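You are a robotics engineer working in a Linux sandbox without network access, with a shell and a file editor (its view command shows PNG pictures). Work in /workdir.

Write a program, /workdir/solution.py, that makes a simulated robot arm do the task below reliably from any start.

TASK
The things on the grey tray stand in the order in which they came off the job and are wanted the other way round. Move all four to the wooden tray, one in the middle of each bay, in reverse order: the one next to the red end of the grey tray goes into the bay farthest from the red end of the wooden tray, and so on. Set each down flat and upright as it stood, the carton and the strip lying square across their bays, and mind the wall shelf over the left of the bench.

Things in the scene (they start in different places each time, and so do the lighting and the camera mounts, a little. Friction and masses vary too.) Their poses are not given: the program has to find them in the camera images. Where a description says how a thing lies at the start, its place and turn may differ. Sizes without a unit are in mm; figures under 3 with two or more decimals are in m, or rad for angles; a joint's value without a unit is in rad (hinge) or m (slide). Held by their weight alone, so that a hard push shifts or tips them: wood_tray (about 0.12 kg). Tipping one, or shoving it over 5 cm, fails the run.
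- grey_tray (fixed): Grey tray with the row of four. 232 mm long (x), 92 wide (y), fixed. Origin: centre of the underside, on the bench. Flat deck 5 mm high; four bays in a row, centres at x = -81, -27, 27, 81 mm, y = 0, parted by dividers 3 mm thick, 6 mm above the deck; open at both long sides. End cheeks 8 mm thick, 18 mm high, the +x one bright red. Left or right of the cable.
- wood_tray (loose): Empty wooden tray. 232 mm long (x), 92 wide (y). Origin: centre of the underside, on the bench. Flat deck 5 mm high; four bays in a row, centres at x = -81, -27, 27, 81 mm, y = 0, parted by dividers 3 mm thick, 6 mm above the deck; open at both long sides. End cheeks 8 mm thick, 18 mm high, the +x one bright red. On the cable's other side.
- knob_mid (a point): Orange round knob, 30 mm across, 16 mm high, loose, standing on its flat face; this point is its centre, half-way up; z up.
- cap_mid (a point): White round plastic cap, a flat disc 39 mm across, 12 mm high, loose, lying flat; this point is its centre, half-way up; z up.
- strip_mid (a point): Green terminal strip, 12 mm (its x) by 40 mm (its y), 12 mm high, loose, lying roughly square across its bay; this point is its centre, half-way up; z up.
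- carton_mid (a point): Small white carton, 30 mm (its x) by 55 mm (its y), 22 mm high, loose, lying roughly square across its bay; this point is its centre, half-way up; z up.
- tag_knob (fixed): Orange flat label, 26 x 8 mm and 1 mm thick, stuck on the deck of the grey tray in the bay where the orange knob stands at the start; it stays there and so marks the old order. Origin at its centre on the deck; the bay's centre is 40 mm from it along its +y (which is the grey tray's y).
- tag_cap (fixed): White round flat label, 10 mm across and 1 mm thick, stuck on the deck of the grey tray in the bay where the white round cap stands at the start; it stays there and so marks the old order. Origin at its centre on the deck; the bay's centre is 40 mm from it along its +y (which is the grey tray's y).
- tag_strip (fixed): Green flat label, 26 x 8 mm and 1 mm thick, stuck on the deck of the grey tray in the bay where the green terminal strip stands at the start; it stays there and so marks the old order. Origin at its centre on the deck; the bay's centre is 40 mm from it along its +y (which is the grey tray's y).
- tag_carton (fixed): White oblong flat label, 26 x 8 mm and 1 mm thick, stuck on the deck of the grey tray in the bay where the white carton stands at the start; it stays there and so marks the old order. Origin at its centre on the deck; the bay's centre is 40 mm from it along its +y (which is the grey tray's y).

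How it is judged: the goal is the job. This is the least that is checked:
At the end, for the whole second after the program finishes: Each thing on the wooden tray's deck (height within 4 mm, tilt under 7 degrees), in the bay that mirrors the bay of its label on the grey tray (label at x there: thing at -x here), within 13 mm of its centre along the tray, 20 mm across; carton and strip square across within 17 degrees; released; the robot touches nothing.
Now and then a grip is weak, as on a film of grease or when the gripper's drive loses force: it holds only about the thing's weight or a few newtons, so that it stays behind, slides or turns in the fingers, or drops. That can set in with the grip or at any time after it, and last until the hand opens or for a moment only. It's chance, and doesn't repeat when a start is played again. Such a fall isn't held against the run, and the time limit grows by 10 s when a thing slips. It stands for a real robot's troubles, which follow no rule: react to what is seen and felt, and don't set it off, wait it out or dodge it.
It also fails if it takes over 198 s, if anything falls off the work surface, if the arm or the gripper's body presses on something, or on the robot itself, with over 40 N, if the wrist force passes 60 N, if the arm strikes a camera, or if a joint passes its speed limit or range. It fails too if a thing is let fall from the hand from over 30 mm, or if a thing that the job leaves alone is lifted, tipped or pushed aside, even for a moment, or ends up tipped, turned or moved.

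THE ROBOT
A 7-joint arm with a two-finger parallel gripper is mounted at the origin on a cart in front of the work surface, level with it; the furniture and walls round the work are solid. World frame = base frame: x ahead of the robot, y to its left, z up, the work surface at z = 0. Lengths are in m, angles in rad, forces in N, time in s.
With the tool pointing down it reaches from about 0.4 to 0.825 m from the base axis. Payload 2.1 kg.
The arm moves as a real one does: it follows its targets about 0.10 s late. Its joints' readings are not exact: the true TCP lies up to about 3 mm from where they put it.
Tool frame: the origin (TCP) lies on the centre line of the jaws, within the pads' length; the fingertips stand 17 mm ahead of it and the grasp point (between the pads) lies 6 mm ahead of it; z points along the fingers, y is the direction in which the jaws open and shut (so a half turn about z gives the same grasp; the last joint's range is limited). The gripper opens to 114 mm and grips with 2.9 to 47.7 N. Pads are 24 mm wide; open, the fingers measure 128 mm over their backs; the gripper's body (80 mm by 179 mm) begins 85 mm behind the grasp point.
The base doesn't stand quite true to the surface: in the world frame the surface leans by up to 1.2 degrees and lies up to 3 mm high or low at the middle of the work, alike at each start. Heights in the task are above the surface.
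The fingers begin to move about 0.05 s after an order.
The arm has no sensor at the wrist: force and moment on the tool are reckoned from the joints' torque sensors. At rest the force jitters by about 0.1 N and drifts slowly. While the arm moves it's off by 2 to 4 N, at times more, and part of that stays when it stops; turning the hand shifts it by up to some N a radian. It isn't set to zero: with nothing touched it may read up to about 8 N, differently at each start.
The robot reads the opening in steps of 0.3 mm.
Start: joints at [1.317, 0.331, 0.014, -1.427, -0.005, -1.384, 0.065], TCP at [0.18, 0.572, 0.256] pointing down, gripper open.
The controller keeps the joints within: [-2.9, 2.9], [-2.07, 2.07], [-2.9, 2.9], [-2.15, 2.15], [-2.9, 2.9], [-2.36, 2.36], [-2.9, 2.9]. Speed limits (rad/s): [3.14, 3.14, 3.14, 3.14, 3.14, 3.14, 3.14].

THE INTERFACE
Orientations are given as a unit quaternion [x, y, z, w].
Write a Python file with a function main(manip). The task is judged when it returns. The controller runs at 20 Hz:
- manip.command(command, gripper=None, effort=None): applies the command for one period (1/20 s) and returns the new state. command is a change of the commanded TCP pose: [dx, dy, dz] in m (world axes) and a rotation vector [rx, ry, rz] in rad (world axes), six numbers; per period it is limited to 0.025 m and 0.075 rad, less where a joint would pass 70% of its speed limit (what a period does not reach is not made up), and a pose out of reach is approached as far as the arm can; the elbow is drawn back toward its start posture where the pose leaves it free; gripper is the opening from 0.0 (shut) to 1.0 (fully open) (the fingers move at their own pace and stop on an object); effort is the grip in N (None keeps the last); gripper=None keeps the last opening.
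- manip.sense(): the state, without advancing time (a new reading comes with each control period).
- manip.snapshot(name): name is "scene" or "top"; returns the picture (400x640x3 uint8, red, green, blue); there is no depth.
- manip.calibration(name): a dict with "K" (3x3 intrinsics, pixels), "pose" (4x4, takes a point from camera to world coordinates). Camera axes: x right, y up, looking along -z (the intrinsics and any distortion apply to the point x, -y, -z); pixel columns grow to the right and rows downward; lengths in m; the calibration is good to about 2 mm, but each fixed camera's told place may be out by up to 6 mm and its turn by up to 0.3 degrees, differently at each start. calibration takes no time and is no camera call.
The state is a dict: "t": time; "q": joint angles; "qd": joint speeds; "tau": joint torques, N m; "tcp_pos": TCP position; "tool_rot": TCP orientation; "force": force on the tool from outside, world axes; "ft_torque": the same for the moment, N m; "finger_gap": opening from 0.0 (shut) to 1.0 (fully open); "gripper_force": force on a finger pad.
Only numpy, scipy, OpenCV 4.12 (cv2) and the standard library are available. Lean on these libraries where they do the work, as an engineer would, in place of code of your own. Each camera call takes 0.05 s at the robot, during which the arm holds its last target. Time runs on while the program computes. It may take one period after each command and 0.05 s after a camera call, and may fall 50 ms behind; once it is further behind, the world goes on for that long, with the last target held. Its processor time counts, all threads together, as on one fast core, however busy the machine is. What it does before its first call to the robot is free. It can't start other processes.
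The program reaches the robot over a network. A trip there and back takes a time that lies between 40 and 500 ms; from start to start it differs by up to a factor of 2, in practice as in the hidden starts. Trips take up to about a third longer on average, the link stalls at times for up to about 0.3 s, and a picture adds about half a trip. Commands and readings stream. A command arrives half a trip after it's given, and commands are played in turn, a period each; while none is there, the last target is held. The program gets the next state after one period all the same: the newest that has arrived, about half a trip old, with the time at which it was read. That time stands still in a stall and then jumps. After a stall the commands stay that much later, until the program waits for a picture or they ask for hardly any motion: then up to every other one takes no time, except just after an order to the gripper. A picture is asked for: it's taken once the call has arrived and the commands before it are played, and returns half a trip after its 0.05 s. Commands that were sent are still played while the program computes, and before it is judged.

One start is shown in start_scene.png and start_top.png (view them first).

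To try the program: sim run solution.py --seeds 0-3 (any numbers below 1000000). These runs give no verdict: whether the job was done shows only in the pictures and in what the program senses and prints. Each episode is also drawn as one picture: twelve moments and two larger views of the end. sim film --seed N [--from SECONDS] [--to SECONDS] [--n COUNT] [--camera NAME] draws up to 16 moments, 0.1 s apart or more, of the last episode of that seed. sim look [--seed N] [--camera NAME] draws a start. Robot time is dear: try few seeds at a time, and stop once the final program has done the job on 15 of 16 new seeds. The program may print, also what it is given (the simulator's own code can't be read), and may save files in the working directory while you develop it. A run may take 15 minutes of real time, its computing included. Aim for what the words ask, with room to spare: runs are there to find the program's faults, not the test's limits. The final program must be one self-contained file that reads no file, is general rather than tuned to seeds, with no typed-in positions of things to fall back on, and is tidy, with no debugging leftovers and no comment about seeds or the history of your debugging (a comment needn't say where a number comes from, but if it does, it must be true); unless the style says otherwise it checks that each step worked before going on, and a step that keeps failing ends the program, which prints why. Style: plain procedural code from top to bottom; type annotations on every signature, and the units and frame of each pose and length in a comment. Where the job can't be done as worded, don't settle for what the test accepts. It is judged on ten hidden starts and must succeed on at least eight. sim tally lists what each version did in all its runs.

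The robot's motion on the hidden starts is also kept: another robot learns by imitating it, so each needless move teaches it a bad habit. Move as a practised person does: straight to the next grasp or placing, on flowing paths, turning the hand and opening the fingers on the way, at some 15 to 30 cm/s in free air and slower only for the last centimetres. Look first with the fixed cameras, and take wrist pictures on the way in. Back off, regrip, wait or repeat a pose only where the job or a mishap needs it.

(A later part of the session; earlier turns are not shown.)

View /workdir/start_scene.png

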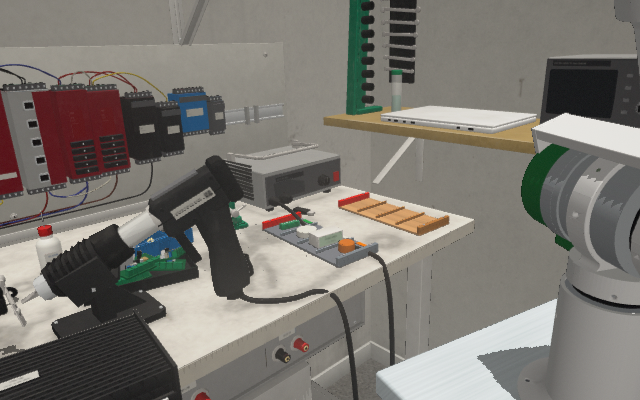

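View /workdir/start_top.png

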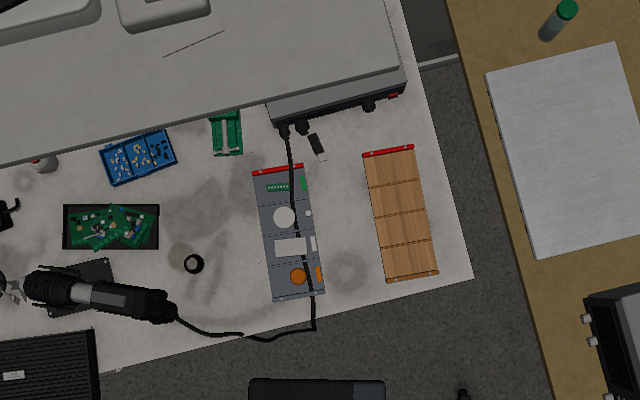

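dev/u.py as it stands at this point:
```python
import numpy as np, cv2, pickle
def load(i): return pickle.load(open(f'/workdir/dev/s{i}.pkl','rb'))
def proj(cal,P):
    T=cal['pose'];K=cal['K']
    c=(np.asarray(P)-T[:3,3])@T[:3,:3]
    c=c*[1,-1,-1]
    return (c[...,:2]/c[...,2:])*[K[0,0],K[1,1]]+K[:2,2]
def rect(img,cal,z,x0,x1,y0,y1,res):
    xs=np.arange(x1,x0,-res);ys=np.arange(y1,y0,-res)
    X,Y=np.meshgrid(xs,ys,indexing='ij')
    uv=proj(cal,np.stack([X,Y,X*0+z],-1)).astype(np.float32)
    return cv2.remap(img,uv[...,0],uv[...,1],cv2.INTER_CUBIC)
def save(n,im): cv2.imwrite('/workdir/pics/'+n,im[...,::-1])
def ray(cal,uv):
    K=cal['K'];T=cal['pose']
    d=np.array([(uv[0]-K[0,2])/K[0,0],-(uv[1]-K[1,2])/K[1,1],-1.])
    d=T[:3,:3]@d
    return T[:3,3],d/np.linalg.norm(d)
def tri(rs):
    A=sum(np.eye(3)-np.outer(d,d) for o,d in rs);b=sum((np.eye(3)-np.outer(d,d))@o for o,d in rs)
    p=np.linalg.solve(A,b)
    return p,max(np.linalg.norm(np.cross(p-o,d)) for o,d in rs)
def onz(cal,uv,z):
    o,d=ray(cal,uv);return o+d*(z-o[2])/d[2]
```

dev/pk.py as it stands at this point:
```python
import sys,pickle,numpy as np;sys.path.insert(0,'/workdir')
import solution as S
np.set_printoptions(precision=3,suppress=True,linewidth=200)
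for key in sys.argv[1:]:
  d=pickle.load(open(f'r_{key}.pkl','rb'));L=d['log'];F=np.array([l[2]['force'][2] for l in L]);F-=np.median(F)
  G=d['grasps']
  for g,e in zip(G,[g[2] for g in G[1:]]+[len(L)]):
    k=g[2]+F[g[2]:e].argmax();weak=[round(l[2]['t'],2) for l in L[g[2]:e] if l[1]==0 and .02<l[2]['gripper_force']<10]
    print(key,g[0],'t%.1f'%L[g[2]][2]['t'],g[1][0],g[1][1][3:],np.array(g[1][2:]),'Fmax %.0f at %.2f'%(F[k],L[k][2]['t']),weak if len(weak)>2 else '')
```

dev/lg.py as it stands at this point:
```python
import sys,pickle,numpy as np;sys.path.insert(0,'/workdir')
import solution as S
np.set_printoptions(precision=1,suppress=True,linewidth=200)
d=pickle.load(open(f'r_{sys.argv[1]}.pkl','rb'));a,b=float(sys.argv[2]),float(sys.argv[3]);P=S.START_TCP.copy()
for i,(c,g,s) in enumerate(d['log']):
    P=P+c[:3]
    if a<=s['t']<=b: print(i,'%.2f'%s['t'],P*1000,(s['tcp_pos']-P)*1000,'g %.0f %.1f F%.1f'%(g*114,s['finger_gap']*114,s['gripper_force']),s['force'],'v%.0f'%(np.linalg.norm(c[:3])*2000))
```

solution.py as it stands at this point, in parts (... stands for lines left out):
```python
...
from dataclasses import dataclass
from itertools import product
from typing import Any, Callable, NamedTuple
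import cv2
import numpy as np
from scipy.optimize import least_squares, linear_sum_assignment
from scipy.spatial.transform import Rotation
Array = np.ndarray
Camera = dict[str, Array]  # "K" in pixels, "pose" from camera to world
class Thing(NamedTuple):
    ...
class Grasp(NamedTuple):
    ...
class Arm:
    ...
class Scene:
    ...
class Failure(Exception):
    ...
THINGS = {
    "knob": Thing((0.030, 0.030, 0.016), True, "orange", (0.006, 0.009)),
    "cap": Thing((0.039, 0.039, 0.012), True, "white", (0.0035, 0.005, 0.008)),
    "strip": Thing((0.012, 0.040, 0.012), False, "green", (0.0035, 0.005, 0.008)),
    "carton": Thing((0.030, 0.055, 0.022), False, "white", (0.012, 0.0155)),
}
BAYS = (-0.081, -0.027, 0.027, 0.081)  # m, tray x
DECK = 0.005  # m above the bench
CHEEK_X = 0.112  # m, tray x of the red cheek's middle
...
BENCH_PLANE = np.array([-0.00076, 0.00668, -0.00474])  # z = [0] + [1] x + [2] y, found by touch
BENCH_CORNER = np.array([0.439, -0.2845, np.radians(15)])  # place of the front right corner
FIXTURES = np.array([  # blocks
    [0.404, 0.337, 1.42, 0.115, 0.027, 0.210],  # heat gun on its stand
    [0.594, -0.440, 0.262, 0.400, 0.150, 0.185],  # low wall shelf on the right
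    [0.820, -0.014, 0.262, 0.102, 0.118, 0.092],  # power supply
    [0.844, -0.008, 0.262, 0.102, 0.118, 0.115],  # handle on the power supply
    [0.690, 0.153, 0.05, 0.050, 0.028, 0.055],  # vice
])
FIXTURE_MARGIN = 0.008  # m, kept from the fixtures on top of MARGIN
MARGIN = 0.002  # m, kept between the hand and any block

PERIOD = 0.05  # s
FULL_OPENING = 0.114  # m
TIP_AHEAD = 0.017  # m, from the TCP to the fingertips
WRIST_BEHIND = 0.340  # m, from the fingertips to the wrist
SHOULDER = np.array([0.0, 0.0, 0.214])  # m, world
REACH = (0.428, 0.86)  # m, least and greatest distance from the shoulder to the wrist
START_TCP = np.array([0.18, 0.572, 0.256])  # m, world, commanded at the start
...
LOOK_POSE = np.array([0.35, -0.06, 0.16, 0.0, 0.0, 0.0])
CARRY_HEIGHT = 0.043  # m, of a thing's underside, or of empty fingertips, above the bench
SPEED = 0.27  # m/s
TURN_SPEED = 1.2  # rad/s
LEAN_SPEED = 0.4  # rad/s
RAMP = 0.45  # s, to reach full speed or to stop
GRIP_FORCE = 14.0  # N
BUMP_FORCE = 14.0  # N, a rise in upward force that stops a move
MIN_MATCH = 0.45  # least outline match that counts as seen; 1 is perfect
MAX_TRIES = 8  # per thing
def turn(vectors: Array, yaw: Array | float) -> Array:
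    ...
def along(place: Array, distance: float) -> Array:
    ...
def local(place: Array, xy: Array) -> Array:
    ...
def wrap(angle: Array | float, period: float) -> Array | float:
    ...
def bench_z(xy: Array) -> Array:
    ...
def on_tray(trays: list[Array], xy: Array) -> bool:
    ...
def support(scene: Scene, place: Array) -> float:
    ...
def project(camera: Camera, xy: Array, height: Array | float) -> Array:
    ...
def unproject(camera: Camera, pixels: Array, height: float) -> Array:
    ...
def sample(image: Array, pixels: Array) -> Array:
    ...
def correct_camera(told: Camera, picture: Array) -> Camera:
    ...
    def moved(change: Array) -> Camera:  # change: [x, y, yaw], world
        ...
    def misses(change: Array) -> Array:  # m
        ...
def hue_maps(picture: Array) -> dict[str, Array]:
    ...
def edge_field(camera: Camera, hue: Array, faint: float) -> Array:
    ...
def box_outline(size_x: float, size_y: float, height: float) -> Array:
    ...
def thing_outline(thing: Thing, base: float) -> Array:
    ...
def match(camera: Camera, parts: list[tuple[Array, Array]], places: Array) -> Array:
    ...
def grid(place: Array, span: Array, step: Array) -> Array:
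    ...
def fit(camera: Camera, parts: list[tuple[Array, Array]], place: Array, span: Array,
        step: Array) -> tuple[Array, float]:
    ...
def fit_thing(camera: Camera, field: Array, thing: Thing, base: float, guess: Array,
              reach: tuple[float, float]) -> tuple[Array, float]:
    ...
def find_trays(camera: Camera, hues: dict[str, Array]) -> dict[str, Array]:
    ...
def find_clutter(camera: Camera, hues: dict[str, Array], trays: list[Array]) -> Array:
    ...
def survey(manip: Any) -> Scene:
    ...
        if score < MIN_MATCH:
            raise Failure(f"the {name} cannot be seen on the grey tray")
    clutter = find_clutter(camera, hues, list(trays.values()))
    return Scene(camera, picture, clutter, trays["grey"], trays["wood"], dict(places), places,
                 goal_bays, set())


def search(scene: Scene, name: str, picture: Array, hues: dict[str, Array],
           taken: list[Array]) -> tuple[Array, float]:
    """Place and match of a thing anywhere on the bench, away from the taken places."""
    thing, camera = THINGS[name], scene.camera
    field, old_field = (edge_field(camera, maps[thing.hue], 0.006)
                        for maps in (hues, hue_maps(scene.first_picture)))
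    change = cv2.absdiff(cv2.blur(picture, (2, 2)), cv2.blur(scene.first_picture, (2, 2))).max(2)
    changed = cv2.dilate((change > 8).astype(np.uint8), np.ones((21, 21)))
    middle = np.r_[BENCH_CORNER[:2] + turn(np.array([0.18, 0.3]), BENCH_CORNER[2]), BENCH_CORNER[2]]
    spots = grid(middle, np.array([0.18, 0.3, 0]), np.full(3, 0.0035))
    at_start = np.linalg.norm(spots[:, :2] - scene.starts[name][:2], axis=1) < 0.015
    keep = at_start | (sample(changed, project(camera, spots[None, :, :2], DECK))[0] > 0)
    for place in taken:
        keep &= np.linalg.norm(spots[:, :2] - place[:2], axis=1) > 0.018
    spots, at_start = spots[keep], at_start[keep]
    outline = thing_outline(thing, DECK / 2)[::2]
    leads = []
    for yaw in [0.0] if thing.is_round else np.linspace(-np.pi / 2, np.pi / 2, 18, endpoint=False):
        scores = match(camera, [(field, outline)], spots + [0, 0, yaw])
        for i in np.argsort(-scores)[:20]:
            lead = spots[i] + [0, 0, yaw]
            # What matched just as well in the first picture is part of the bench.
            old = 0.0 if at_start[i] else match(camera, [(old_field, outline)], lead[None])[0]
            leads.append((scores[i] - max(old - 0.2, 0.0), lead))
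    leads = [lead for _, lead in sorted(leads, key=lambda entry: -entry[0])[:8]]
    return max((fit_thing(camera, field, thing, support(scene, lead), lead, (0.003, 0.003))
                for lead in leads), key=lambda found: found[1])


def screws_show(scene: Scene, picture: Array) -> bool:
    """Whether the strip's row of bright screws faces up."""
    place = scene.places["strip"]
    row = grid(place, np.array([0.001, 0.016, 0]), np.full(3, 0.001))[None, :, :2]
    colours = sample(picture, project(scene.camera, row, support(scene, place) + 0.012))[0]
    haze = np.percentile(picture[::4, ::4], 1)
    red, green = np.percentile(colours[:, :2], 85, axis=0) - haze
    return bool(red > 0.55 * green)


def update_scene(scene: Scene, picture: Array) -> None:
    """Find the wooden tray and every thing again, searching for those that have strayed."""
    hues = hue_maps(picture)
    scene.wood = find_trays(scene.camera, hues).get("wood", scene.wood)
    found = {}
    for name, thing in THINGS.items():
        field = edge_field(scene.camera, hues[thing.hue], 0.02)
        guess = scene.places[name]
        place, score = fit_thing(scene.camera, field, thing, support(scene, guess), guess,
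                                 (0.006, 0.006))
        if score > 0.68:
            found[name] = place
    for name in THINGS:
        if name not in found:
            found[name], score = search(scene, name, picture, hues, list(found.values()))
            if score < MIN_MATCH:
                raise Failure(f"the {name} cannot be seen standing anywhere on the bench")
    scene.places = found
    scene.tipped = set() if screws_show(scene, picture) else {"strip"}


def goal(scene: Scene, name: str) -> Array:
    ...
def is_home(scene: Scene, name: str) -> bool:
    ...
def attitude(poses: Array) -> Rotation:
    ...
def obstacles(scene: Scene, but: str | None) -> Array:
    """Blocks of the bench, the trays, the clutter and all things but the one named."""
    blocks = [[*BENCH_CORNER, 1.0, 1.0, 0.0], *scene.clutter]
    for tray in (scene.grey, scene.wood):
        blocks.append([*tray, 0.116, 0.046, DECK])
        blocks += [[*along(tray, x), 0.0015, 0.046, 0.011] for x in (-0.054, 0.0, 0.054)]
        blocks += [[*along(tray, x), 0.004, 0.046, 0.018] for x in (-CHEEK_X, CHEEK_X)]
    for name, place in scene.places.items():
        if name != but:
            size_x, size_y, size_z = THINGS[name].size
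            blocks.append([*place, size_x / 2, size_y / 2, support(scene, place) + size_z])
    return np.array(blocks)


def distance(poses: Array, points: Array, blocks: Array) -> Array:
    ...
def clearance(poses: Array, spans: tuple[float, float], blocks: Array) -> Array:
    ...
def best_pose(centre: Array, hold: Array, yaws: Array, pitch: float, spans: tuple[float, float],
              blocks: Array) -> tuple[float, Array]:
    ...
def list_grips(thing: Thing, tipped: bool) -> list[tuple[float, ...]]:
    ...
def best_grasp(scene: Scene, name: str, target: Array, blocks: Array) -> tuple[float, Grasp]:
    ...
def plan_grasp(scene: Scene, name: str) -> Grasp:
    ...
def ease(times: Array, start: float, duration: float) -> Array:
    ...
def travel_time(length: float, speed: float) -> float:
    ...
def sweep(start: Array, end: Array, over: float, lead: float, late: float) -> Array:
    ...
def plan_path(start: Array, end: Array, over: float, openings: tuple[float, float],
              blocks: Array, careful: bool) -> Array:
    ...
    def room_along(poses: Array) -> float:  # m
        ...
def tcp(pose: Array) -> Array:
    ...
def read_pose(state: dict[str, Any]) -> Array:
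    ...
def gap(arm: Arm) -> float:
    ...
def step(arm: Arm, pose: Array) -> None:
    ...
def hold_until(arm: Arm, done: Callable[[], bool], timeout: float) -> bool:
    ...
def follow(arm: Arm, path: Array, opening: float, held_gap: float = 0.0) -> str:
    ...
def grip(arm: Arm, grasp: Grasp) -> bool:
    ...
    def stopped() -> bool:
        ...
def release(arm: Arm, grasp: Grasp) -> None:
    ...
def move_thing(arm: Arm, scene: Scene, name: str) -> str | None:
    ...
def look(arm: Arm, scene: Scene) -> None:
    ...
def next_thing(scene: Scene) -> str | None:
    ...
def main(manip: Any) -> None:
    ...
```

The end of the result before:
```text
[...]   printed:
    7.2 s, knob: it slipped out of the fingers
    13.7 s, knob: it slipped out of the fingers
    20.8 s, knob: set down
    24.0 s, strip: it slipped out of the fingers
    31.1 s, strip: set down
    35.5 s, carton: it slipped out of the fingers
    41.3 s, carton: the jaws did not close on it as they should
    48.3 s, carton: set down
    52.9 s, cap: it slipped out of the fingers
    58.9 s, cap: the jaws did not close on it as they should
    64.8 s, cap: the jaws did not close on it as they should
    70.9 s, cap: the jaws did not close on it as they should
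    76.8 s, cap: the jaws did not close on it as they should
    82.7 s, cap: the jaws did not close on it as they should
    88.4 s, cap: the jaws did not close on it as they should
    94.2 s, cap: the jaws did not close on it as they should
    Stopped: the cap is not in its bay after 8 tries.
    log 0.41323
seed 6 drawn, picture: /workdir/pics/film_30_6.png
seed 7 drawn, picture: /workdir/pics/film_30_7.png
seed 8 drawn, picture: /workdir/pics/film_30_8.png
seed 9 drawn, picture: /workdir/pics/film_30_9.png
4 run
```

```bash
cd /workdir/dev; cat > sh2.py <<'E'
import sys,pickle,numpy as np,cv2;sys.path.insert(0,'/workdir')
import solution as S
from u import save
rows=[]
for key,j in (('0.42339',2),('0.41452',2),('0.41452',3),('0.41323',4),('0.41323',6)):
    d=pickle.load(open(f'r_{key}.pkl','rb'));sc=S.Scene(**d['scene']);n,im,side=d['shots'][j]
    g=[g for g in d['grasps'] if g[2]>=n];pl=g[0][3] if g else sc.places
    f=2;up=lambda im:cv2.resize(im[110:330,180:460],None,fx=f,fy=f,interpolation=cv2.INTER_CUBIC)
    a=up(im)
    for k,p in pl.items():
        o=S.thing_outline(S.THINGS[k],S.support(sc,p))
        for uv in S.project(sc.camera,p[:2]+S.turn(o[:,:2],p[2]),o[:,2])[::2]: a[tuple(np.clip(((uv-[180,110]+.5)*f-.5).round().astype(int)[::-1],0,[439,559]))]=(0,0,255)
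    df=np.clip(128+6*(im.astype(int)-sc.first_picture),0,255).astype(np.uint8)
    rows.append(np.hstack([a,up(df),cv2.resize(side[175:285,240:420],None,fx=4,fy=4,interpolation=cv2.INTER_CUBIC)]))
save('m.png',np.vstack(rows))
E
python3 sh2.py; python3 pk.py 0.41452 0.41323 0.44047
```

View /workdir/pics/m.png

```text
0.41452 knob t0.7 [0.438 0.003 0.013 0.281 0.    0.   ] [0.187 0.    0.   ] [0.03  0.046 0.006] Fmax 3 at 3.21 
0.41452 knob t9.1 [ 0.583 -0.07   0.012  0.595  0.     0.   ] [0.185 0.    0.   ] [0.03  0.046 0.009] Fmax 4 at 11.88 
0.41452 cap t13.8 [0.489 0.015 0.011 0.281 0.    0.   ] [0.185 0.    0.   ] [0.039 0.055 0.004] Fmax 2 at 15.81 [16.32, 16.38, 16.43, 16.48, 16.53, 16.57, 16.63, 16.68, 16.73, 16.78, 16.81, 17.02, 17.07, 17.13, 17.18, 17.23]
0.41452 cap t20.6 [0.385 0.017 0.007 0.281 0.1   0.   ] [0.187 0.1   0.   ] [0.039 0.055 0.005] Fmax 48 at 22.13 
0.41452 cap t23.8 [0.35  0.072 0.006 0.281 0.2   0.   ] [0.186 0.2   0.   ] [0.039 0.055 0.005] Fmax 3 at 25.13 
0.41452 cap t29.1 [ 0.434 -0.066  0.01  -0.33   0.     0.   ] [0.187 0.    0.   ] [0.039 0.055 0.008] Fmax 3 at 30.03 
0.41452 cap t34.0 [ 0.434 -0.066  0.01  -0.33   0.     0.   ] [0.186 0.    0.   ] [0.039 0.055 0.008] Fmax 3 at 34.73 
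0.41452 cap t38.9 [ 0.435 -0.066  0.01  -0.33   0.     0.   ] [0.187 0.    0.   ] [0.039 0.055 0.008] Fmax 3 at 39.77 
0.41452 cap t43.9 [ 0.434 -0.066  0.01  -0.33   0.     0.   ] [0.187 0.    0.   ] [0.039 0.055 0.008] Fmax 3 at 44.71 
0.41452 cap t48.9 [ 0.384  0.017  0.007  0.281  0.1   -0.035] [0.187 0.1   0.   ] [0.039 0.055 0.005] Fmax 3 at 49.98 
0.41323 knob t0.8 [ 0.503 -0.084  0.014  0.276  0.     0.   ] [0.311 0.    0.   ] [0.03  0.046 0.006] Fmax 3 at 4.92 
0.41323 knob t10.0 [0.549 0.202 0.013 0.276 0.    0.   ] [0.309 0.    0.   ] [0.03  0.046 0.006] Fmax 2 at 12.50 [13.2, 13.24, 13.3, 13.36, 13.4, 13.45]
0.41323 knob t16.2 [0.544 0.197 0.013 0.276 0.    0.   ] [0.311 0.    0.   ] [0.03  0.046 0.006] Fmax 3 at 17.99 
0.41323 strip t20.9 [ 0.549 -0.066  0.012  0.201  0.     0.   ] [0.311 0.    0.   ] [0.04  0.056 0.004] Fmax 4 at 23.39 [23.44, 23.49, 23.53, 23.58, 23.64, 23.69, 23.74, 23.78]
0.41323 strip t26.2 [ 0.548 -0.064  0.012  0.189  0.     0.   ] [0.311 0.    0.   ] [0.04  0.056 0.004] Fmax 6 at 28.98 
0.41323 carton t31.1 [ 0.605 -0.052  0.021 -1.182  0.     0.   ] [-1.26  0.    0.  ] [0.03  0.046 0.012] Fmax 2 at 31.43 
0.41323 carton t38.1 [ 0.476  0.1    0.014 -1.234  0.     0.   ] [-1.26  0.    0.  ] [0.03  0.046 0.012] Fmax 3 at 40.49 
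0.41323 carton t43.9 [ 0.473  0.098  0.017 -1.234  0.     0.   ] [-1.261  0.     0.   ] [0.03  0.046 0.015] Fmax 3 at 45.42 
0.41323 cap t48.3 [ 0.659 -0.04   0.012  0.276  0.     0.   ] [0.623 0.    0.   ] [0.039 0.055 0.004] Fmax 2 at 50.27 
0.41323 cap t55.5 [0.348 0.08  0.009 0.276 0.2   0.   ] [-0.127  0.2    0.1  ] [0.039 0.055 0.008] Fmax 2 at 57.37 
0.41323 cap t61.5 [0.348 0.081 0.009 0.276 0.2   0.   ] [-0.128  0.2    0.1  ] [0.039 0.055 0.008] Fmax 3 at 63.30 
0.41323 cap t67.5 [0.348 0.081 0.009 0.276 0.2   0.   ] [-0.128  0.2    0.1  ] [0.039 0.055 0.008] Fmax 2 at 69.22 
0.41323 cap t73.5 [0.348 0.081 0.009 0.276 0.2   0.   ] [-0.126  0.2    0.1  ] [0.039 0.051 0.008] Fmax 2 at 77.08 
0.41323 cap t79.4 [0.348 0.081 0.009 0.276 0.2   0.   ] [-0.128  0.2    0.1  ] [0.039 0.055 0.008] Fmax 3 at 81.23 
0.41323 cap t85.1 [0.348 0.081 0.009 0.276 0.2   0.   ] [-0.128  0.2    0.1  ] [0.039 0.055 0.008] Fmax 3 at 86.12 
0.41323 cap t90.9 [0.348 0.081 0.009 0.276 0.2   0.   ] [-0.126  0.2    0.1  ] [0.039 0.051 0.008] Fmax 2 at 92.38 
0.44047 cap t0.9 [ 0.502 -0.176  0.012  0.158  0.     0.   ] [0.29 0.   0.  ] [0.039 0.055 0.004] Fmax 11 at 8.04 [7.8, 7.85, 7.89, 7.94, 7.98, 8.04, 8.09, 8.14, 8.2, 8.25]
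0.44047 cap t10.5 [0.59  0.015 0.012 0.158 0.    0.   ] [0.289 0.    0.   ] [0.039 0.055 0.004] Fmax 9 at 13.92 
0.44047 carton t15.3 [ 0.56  -0.161  0.021  0.183  0.     0.   ] [0.289 0.    0.   ] [0.055 0.071 0.012] Fmax 29 at 19.62 [17.63, 19.47, 20.27]
0.44047 carton t22.5 [0.535 0.027 0.02  0.286 0.    0.   ] [0.287 0.    0.   ] [0.055 0.071 0.012] Fmax 4 at 25.37 
0.44047 knob t26.8 [ 0.609 -0.148  0.015  0.158  0.     0.   ] [0.287 0.    0.   ] [0.03  0.046 0.006] Fmax 5 at 29.29 
0.44047 knob t32.6 [ 0.564 -0.073  0.009  0.158  0.     0.   ] [0.286 0.    0.   ] [0.03  0.046 0.006] Fmax 5 at 35.62 
0.44047 strip t37.2 [ 0.664 -0.151  0.013  0.058  0.     0.   ] [0.286 0.    0.   ] [0.04  0.056 0.004] Fmax 7 at 39.97 
0.44047 strip t43.3 [ 0.577 -0.086  0.007 -1.534  0.     0.   ] [-1.285  0.     0.   ] [0.012 0.028 0.004] Fmax 4 at 46.68
```

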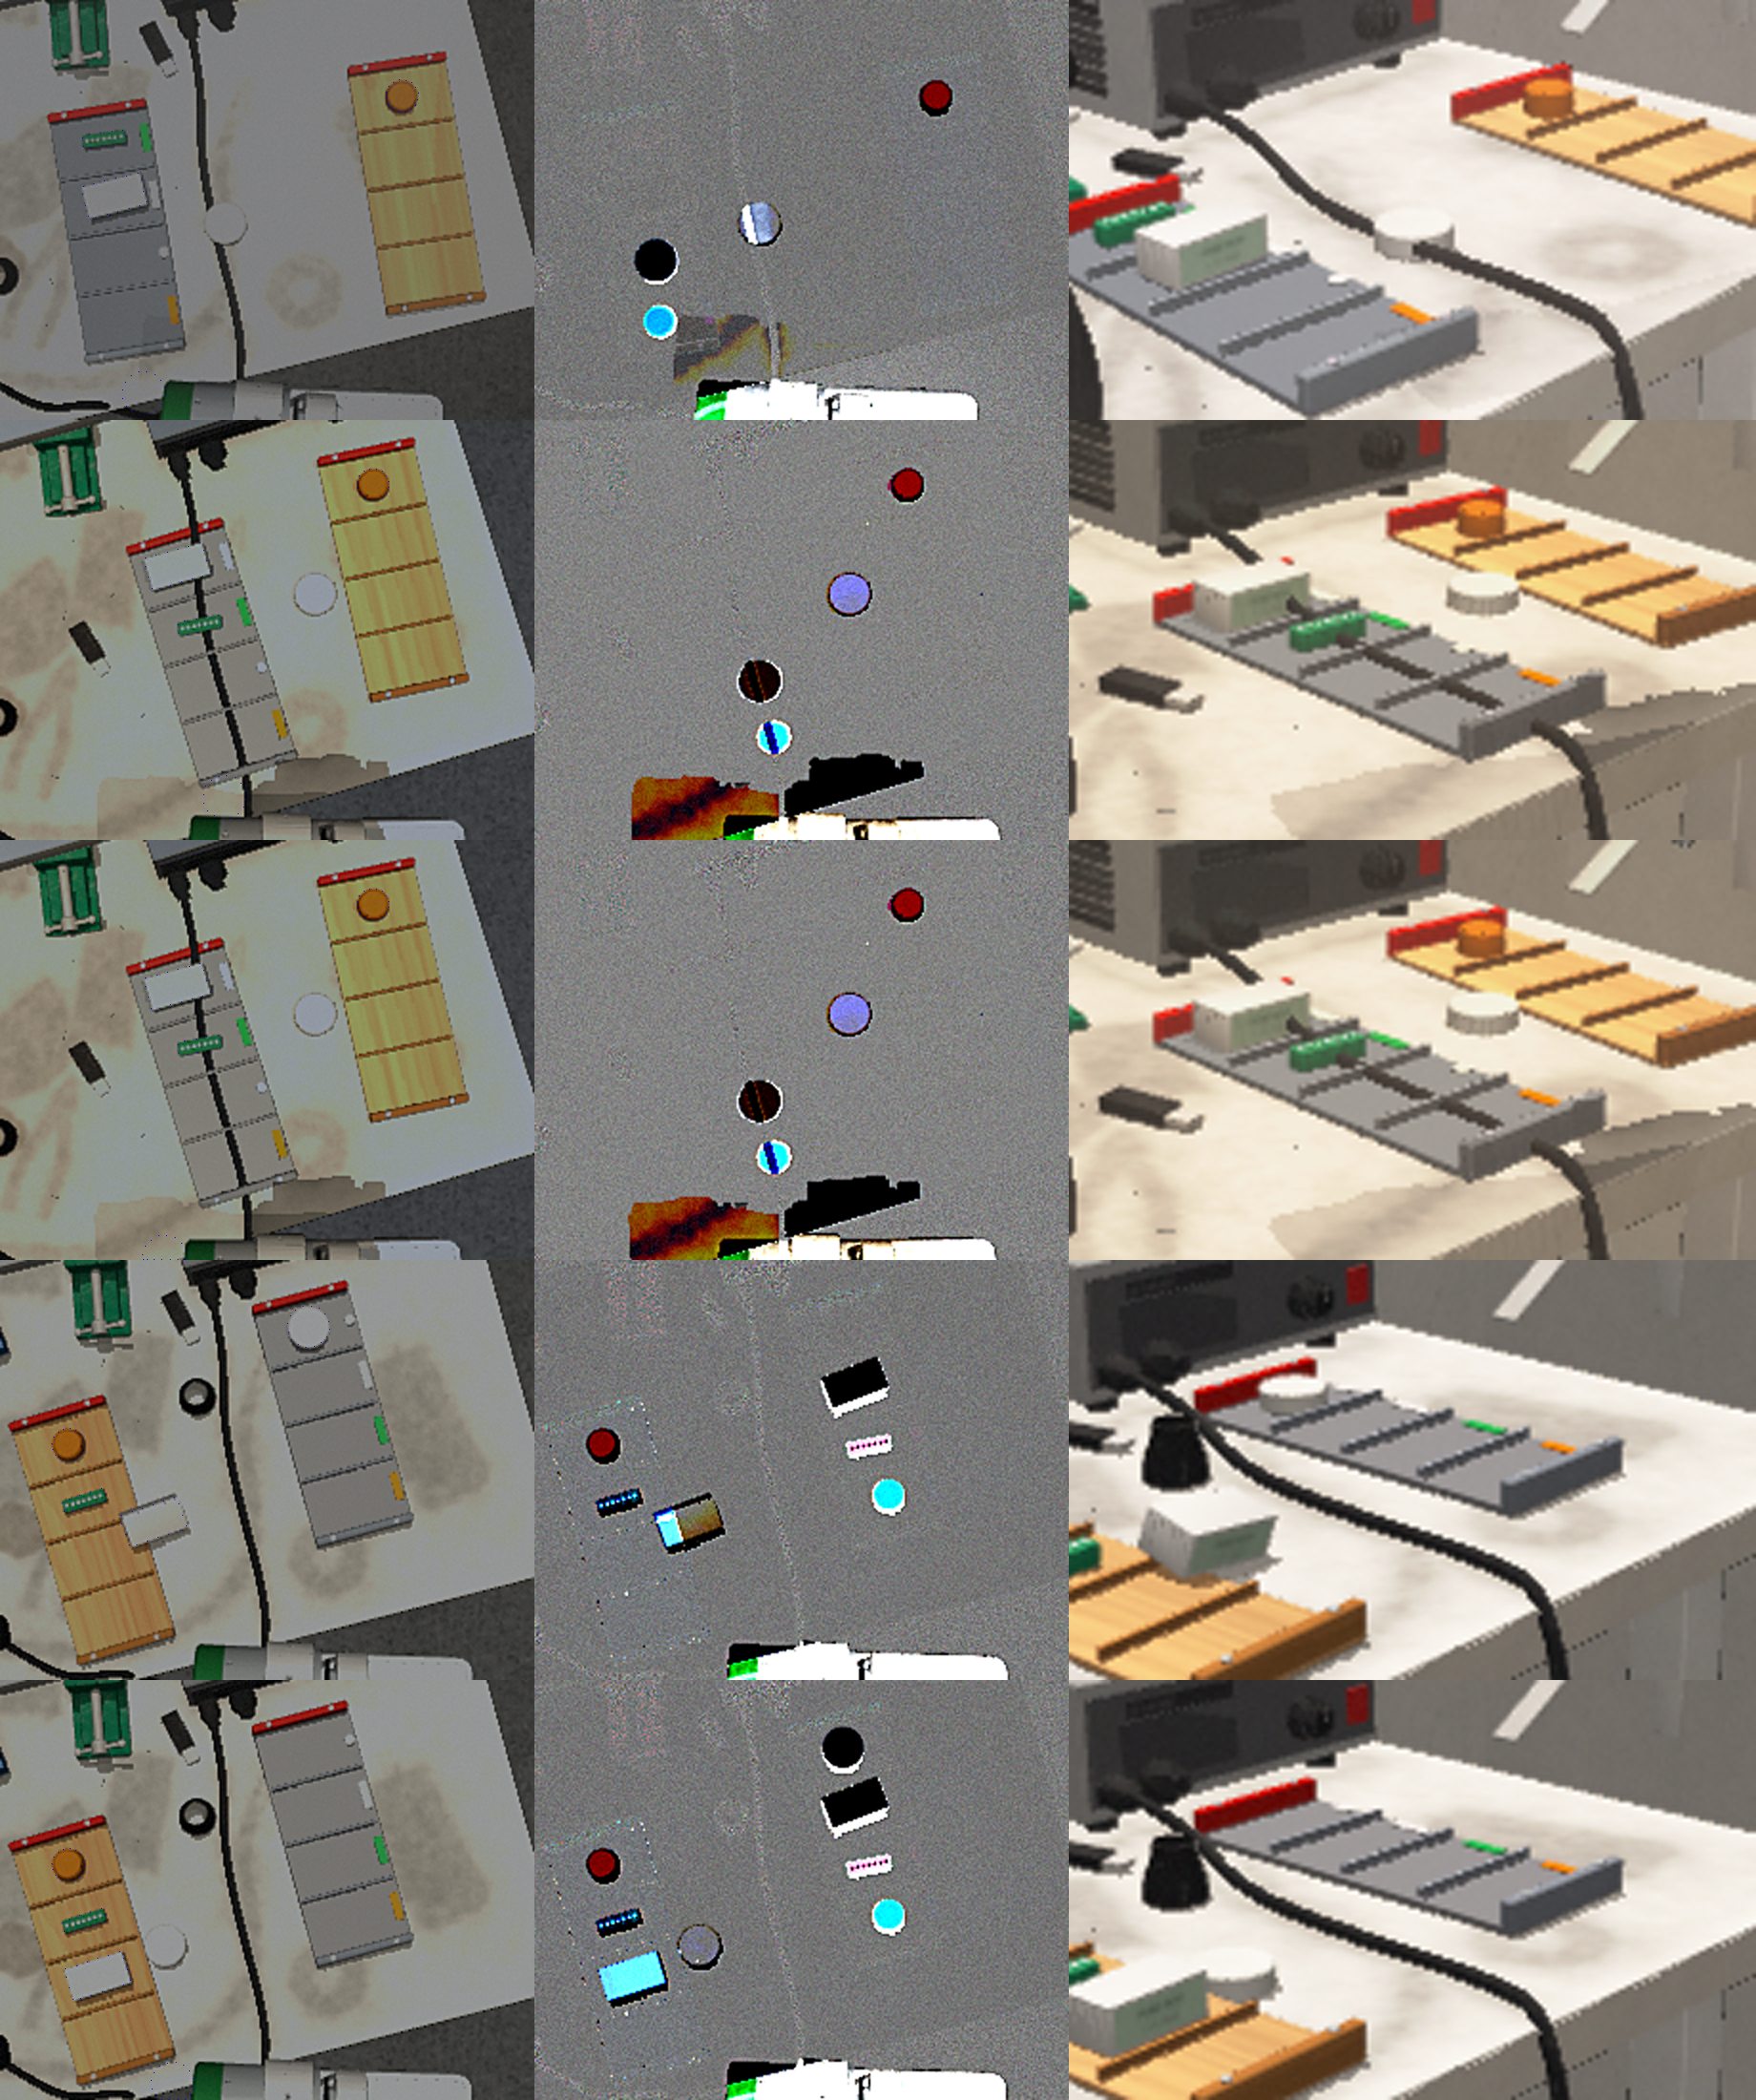

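```bash
cd /workdir; python3 - <<'E'
s=open('solution.py').read()
def rep(a,b):
    global s
    assert s.count(a)==1,a
    s=s.replace(a,b)
def between(a,b,new):
    global s
    i=s.index(a);j=s.index(b);s=s[:i]+new+s[j:]
between("def search(","def screws_show(",'''def search(scene: Scene, name: str, picture: Array, hues: dict[str, Array],
           taken: list[Array]) -> tuple[Array, float]:
    """Place and match of a thing anywhere on the bench, away from the taken places.

    A white thing hardly shows on the white bench, so what has changed since the first picture
    counts as well as colour. What matched in the first picture too is not the thing.
    """
    thing, camera = THINGS[name], scene.camera
    field, old_field = (edge_field(camera, maps[thing.hue], 0.012)
                        for maps in (hues, hue_maps(scene.first_picture)))
    change = np.abs(cv2.GaussianBlur(picture - scene.first_picture.astype(np.float32), (0, 0), 0.6))
    changed = cv2.dilate(np.clip(change.max(2) / 5 - 0.7, 0, 1), np.ones((3, 3)))
    change_field = edge_field(camera, cv2.GaussianBlur(changed, (0, 0), 0.8), 0.05)

    def parts(base: float) -> list[tuple[Array, Array]]:  # base: m above the bench
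        outline = thing_outline(thing, base)
        halo = outline - np.c_[0.003 * outline[:, 3:], np.zeros((len(outline), 3))]
        return [(field, outline), (change_field, halo)]

    middle = np.r_[BENCH_CORNER[:2] + turn(np.array([0.18, 0.3]), BENCH_CORNER[2]), BENCH_CORNER[2]]
    spots = grid(middle, np.array([0.18, 0.3, 0]), np.full(3, 0.0035))
    near_change = cv2.dilate(cv2.erode(changed, np.ones((4, 4))), np.ones((19, 19)))
    keep = sample(near_change, project(camera, spots[None, :, :2], DECK))[0] > 0.5
    for place in taken:
        keep &= np.linalg.norm(spots[:, :2] - place[:2], axis=1) > 0.018
    rough = [(edges, outline[::2]) for edges, outline in parts(DECK / 2)]
    leads, scores = [], []
    for yaw in [0.0] if thing.is_round else np.linspace(-np.pi / 2, np.pi / 2, 18, endpoint=False):
        places = spots[keep] + [0, 0, yaw]
        matches = match(camera, rough, places)
        best = np.argsort(-matches)[:40]
        leads += list(places[best])
        scores += list(matches[best] - np.maximum(match(camera, [(old_field, rough[0][1])], places[best]), 0) / 2)
    span = np.array([0.003, 0.003, 0.0 if thing.is_round else 0.1])
    return max((fit(camera, parts(support(scene, leads[i])), leads[i], span, np.array([0.003, 0.003, 0.1]))
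                for i in np.argsort(scores)[-4:]), key=lambda found: found[1])


''')
between("    found = {}\n","    scene.places = found",'''    near = {name: fit_thing(scene.camera, edge_field(scene.camera, hues[thing.hue], 0.02), thing,
                            support(scene, scene.places[name]), scene.places[name], (0.009, 0.012))
            for name, thing in THINGS.items()}
    found = {name: place for name, (place, score) in near.items() if score > 0.7}
    for name in [name for name in THINGS if name not in found]:
        anywhere = search(scene, name, picture, hues, list(found.values()))
        found[name], score = max(near[name], anywhere, key=lambda entry: entry[1])
        if score < MIN_MATCH:
            raise Failure(f"the {name} cannot be seen standing anywhere on the bench")
''')
rep("[*along(tray, x), 0.004, 0.046, 0.018]","[*along(tray, x), 0.004 + BERTH, 0.046 + BERTH, 0.018]")
rep("blocks.append([*place, size_x / 2, size_y / 2, support(scene, place) + size_z])","blocks.append([*place, size_x / 2 + BERTH, size_y / 2 + BERTH, support(scene, place) + size_z])")
rep("MARGIN = 0.002  # m, kept between the hand and any block\n","MARGIN = 0.002  # m, kept between the hand and any block\nBERTH = 0.002  # m, kept beside the trays' cheeks and the things on top of MARGIN\n")
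open('solution.py','w').write(s)
E
cd dev; mkdir -p keep; for k in 0.42339 0.44047 0.41452 0.41323 0.44134 0.41561 0.44054; do cp r_$k.pkl keep/; done; cat > ts.py <<'E'
import sys,pickle,glob,time,numpy as np,cv2;sys.path.insert(0,'/workdir')
import solution as S
np.set_printoptions(precision=3,suppress=True,linewidth=200)
for f in sorted(glob.glob('keep/*.pkl')):
  d=pickle.load(open(f,'rb'));d['scene'].setdefault('tipped',set());sc=S.Scene(**d['scene'])
  for j,(n,im,_) in enumerate(d['shots'][1:8]):
    g=[g for g in d['grasps'] if g[2]<n][-1];name=g[0];h=S.hue_maps(im)
    nx=[g for g in d['grasps'] if g[2]>=n];pl=nx[0][3] if nx else d['scene']['places']
    taken=[p for k,p in pl.items() if k!=name]
    t0=time.process_time();p,s=S.search(sc,name,im,h,taken);t=time.process_time()-t0
    _,s2=S.search(sc,name,im,h,taken+[p+[dx,dy,0] for dx in(-.01,0,.01) for dy in (-.02,0,.02)])
    nr=S.fit_thing(sc.camera,S.edge_field(sc.camera,h[S.THINGS[name].hue],.02),S.THINGS[name],.005,g[3][name],(.009,.012))[1]
    print(f[7:14],j+1,name,p,'%.2f next %.2f near %.2f'%(s,s2,nr),'vs run %.0f mm'%(np.linalg.norm(p[:2]-pl[name][:2])*1000),round(t,2))
E
python3 ts.py; python3 lg.py 0.41323 40.3 41.0; python3 off.py > o.txt; grep -B1 -E "^  |FAIL" o.txt| grep -v '^--'
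```

```text
0.41323 1 knob [0.549 0.202 0.262] 0.84 next 0.40 near 0.08 vs run 0 mm 0.07
0.41323 2 knob [0.544 0.197 0.262] 0.86 next 0.41 near 0.87 vs run 1 mm 0.06
0.41323 3 strip [ 0.548 -0.065  0.187] 0.81 next 0.44 near 0.87 vs run 0 mm 0.12
0.41323 4 carton [0.476 0.099 0.337] 0.57 next 0.31 near 0.32 vs run 1 mm 0.28
0.41323 5 carton [0.473 0.098 0.349] 0.59 next 0.32 near 0.70 vs run 0 mm 0.28
0.41323 6 cap [0.472 0.09  0.262] 0.59 next 0.41 near 0.22 vs run 125 mm 0.07
0.41323 7 cap [0.472 0.09  0.262] 0.59 next 0.40 near 0.52 vs run 125 mm 0.07
0.41452 1 knob [ 0.583 -0.07   0.262] 0.90 next 0.38 near 0.13 vs run 0 mm 0.06
0.41452 2 cap [ 0.568 -0.07   0.262] 0.57 next 0.41 near 0.09 vs run 203 mm 0.06
0.41452 3 cap [ 0.568 -0.07   0.262] 0.57 next 0.41 near 0.46 vs run 260 mm 0.07
0.41452 4 cap [ 0.568 -0.07   0.262] 0.57 next 0.41 near 0.44 vs run 134 mm 0.06
0.41452 5 cap [ 0.568 -0.07   0.262] 0.57 next 0.42 near 0.37 vs run 134 mm 0.06
0.41452 6 cap [ 0.568 -0.07   0.262] 0.57 next 0.42 near 0.37 vs run 133 mm 0.06
0.41452 7 cap [ 0.568 -0.07   0.262] 0.57 next 0.42 near 0.37 vs run 134 mm 0.06
0.41561 1 strip [0.605 0.026 0.099] 0.86 next 0.27 near 0.05 vs run 0 mm 0.27
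0.41561 2 strip [0.604 0.026 0.087] 0.83 next 0.26 near 0.81 vs run 0 mm 0.28
0.41561 3 strip [0.608 0.026 0.1  ] 0.85 next 0.26 near 0.84 vs run 0 mm 0.27
0.41561 4 strip [0.605 0.026 0.087] 0.84 next 0.26 near 0.82 vs run 0 mm 0.34
0.41561 5 strip [0.607 0.025 0.099] 0.84 next 0.26 near 0.81 vs run 0 mm 0.28
0.41561 6 knob [0.452 0.01  0.262] 0.84 next 0.37 near 0.11 vs run 1 mm 0.07
0.42339 1 knob [0.499 0.005 0.262] 0.89 next 0.36 near 0.05 vs run 1 mm 0.06
0.42339 2 cap [0.506 0.014 0.262] 0.60 next 0.42 near 0.12 vs run 173 mm 0.06
0.42339 3 cap [0.506 0.014 0.262] 0.59 next 0.44 near 0.34 vs run 129 mm 0.06
0.42339 4 cap [0.506 0.014 0.262] 0.59 next 0.43 near 0.43 vs run 130 mm 0.06
0.42339 5 cap [0.506 0.014 0.262] 0.59 next 0.44 near 0.43 vs run 129 mm 0.06
0.42339 6 cap [0.506 0.014 0.262] 0.59 next 0.44 near 0.42 vs run 129 mm 0.06
0.42339 7 cap [0.506 0.014 0.262] 0.59 next 0.43 near 0.41 vs run 131 mm 0.06
0.44047 1 cap [0.59  0.015 0.262] 0.88 next 0.45 near 0.11 vs run 0 mm 0.06
0.44047 2 carton [0.535 0.027 0.299] 0.70 next 0.39 near 0.26 vs run 1 mm 0.38
0.44047 3 knob [ 0.564 -0.073  0.262] 0.90 next 0.34 near 0.06 vs run 0 mm 0.07
0.44047 4 strip [ 0.577 -0.086  0.025] 0.88 next 0.39 near 0.22 vs run 0 mm 0.31
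0.44047 5 strip [ 0.43  -0.013  0.274] 0.87 next 0.38 near 0.06 vs run 0 mm 0.31
0.44054 1 strip [ 0.656 -0.136  0.237] 0.74 next 0.41 near 0.88 vs run 1 mm 0.23
0.44054 2 strip [ 0.655 -0.136  0.262] 0.74 next 0.40 near 0.89 vs run 0 mm 0.22
0.44054 3 strip [ 0.656 -0.136  0.25 ] 0.75 next 0.40 near 0.89 vs run 1 mm 0.22
0.44054 4 strip [ 0.659 -0.135  0.212] 0.84 next 0.40 near 0.87 vs run 0 mm 0.22
0.44054 5 strip [0.382 0.163 0.112] 0.88 next 0.44 near 0.05 vs run 0 mm 0.27
0.44134 1 carton [0.425 0.093 0.05 ] 0.69 next 0.42 near 0.80 vs run 0 mm 0.28
0.44134 2 carton [ 0.557 -0.016 -0.063] 0.76 next 0.38 near 0.37 vs run 0 mm 0.36
0.44134 3 strip [ 0.557 -0.075  0.137] 0.87 next 0.46 near 0.04 vs run 0 mm 0.28
0.44134 4 knob [ 0.456 -0.092  0.262] 0.59 next 0.33 near 0.07 vs run 0 mm 0.08
0.44134 5 cap [ 0.509 -0.084  0.262] 0.82 next 0.43 near 0.85 vs run 0 mm 0.08
719 40.33 [475.6  99.6  30.9] [1.4 2.9 5.9] g 46 45.9 F0.0 [-8.3 -0.7 -0. ] v0
720 40.38 [475.6  99.6  30.9] [1.2 2.6 4.5] g 0 45.9 F0.0 [-9.1 -0.3  1.3] v0
721 40.41 [475.6  99.6  30.9] [1.1 2.4 3.5] g 0 45.9 F0.0 [-8.1 -0.9  1.3] v0
722 40.49 [475.6  99.6  30.9] [0.6 1.9 1.2] g 0 45.9 F0.0 [-8.3 -1.5  1.5] v0
723 40.54 [475.6  99.6  30.9] [0.5 1.6 0.4] g 0 45.9 F0.0 [-7.1 -0.7  0.3] v0
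724 40.59 [475.6  99.6  30.9] [ 0.3  1.5 -0.1] g 0 45.9 F0.0 [-6.5 -0.1  0.7] v0
725 40.64 [475.6  99.6  30.9] [ 0.3  1.4 -0.2] g 0 45.9 F0.0 [-6.6 -0.8  0.4] v0
726 40.69 [475.6  99.6  30.9] [ 0.3  1.3 -0.3] g 0 43.9 F0.0 [-7.  -0.5  0.2] v0
727 40.74 [475.6  99.6  30.9] [ 0.3  1.2 -0.3] g 0 38.5 F0.1 [-6.5 -0.7 -0.3] v0
728 40.78 [475.6  99.6  30.9] [ 0.3  1.1 -0.3] g 0 33.6 F4.9 [-6.5 -0.6 -0.2] v0
729 40.83 [475.6  99.6  30.9] [ 0.   1.  -0.4] g 0 32.7 F13.2 [-6.9 -0.5 -0.5] v0
730 40.88 [475.6  99.6  30.9] [ 0.1  1.  -0.4] g 0 32.7 F13.2 [-6.9 -0.4 -0.7] v0
731 40.94 [475.6  99.6  30.9] [ 0.1  0.9 -0.4] g 46 32.7 F13.2 [-6.8 -0.9 -0.5] v0
732 40.98 [475.6  99.6  30.9] [ 0.1  0.9 -0.4] g 46 32.7 F13.2 [-7.3 -1.  -0.5] v0
1 cpu 0.14 0.29 T 18.2+2.0 5 
      carton bay1 [94. 90.  0.  0.  0.] h12.0 room8 c[5.813 5.759] p[5.777 5.805]
      strip bay0 [84. 90.  0. -2.  0.] h3.5 room6 c[2.496 3.322] p[2.496 2.505]
3 cpu 0.14 0.11 T 20.2+2.0 8 
      cap bay1 [ -0. -18.   6.   0.   0.] h3.5 room8 c[2.039 2.108] p[2.039 2.136]
      strip bay0 [86. 90.  0.  0.  0.] h3.5 room8 c[3.286 3.307] p[0.887 3.355]
9 cpu 0.14 0.10 T 17.9+1.4 10 
      carton bay1 [96. 90.  0.  0.  0.] h12.0 room8 c[1.749 5.774] p[1.749 5.813]
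      cap bay0 [ 0. 18.  0.  0.  0.] h3.5 room8 c[3.218 2.84 ] p[3.218 2.84 ]
114 cpu 0.15 0.07 T 17.2+1.2 14 
      knob bay0 [0. 0. 6. 0. 0.] h6.0 room8 c[4.561 4.565] p[4.561 4.614]
121 cpu 0.15 0.08 T 15.3+1.5 4 
      cap bay3 [-0.  0.  0.  0. -2.] h3.5 room8 c[3.223 2.43 ] p[1.802 2.662]
123 cpu 0.14 0.15 T 14.8+1.4 9 
      strip bay1 [ 1.  0. 11.  0.  0.] h5.0 room8 c[2.368 2.367] p[2.368 2.413]
124 cpu 0.16 0.34 T 16.7+1.7 7 
      cap bay1 [  0. -10.   0.   0.   0.] h3.5 room8 c[3.218 3.247] p[3.218 3.288]
      strip bay0 [-86. -90.   0.   0.   0.] h3.5 room4 c[2.881 3.334] p[2.881 3.356]
138 cpu 0.14 0.04 T 15.7+1.4 1 
      cap bay3 [ -0. -18.   0.   0.   0.] h3.5 room8 c[3.214 2.401] p[3.214 2.401]
      strip bay2 [-2. -0.  0.  0.  0.] h3.5 room8 c[3.215 3.232] p[0.894 3.277]
141 cpu 0.14 0.49 T 20.4+1.5 10 
      carton bay1 [89. 90.  0.  0.  0.] h12.0 room8 c[4.844 2.5  ] p[4.739 5.803]
      knob bay0 [-0. 35.  0.  0.  0.] h6.0 room4 c[4.262 0.257] p[2.5   1.223]
150 cpu 0.15 0.33 T 16.7+1.2 17 
      strip bay3 [-86. -90.   0.   0.   0.] h8.0 room8 c[1.814 4.   ] p[1.814 5.609]
158 cpu 0.14 0.09 T 18.2+1.6 1 
      carton bay0 [-93. -90.   0.   0.   0.] h15.5 room8 c[2.258 2.532] p[2.258 3.   ]
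```

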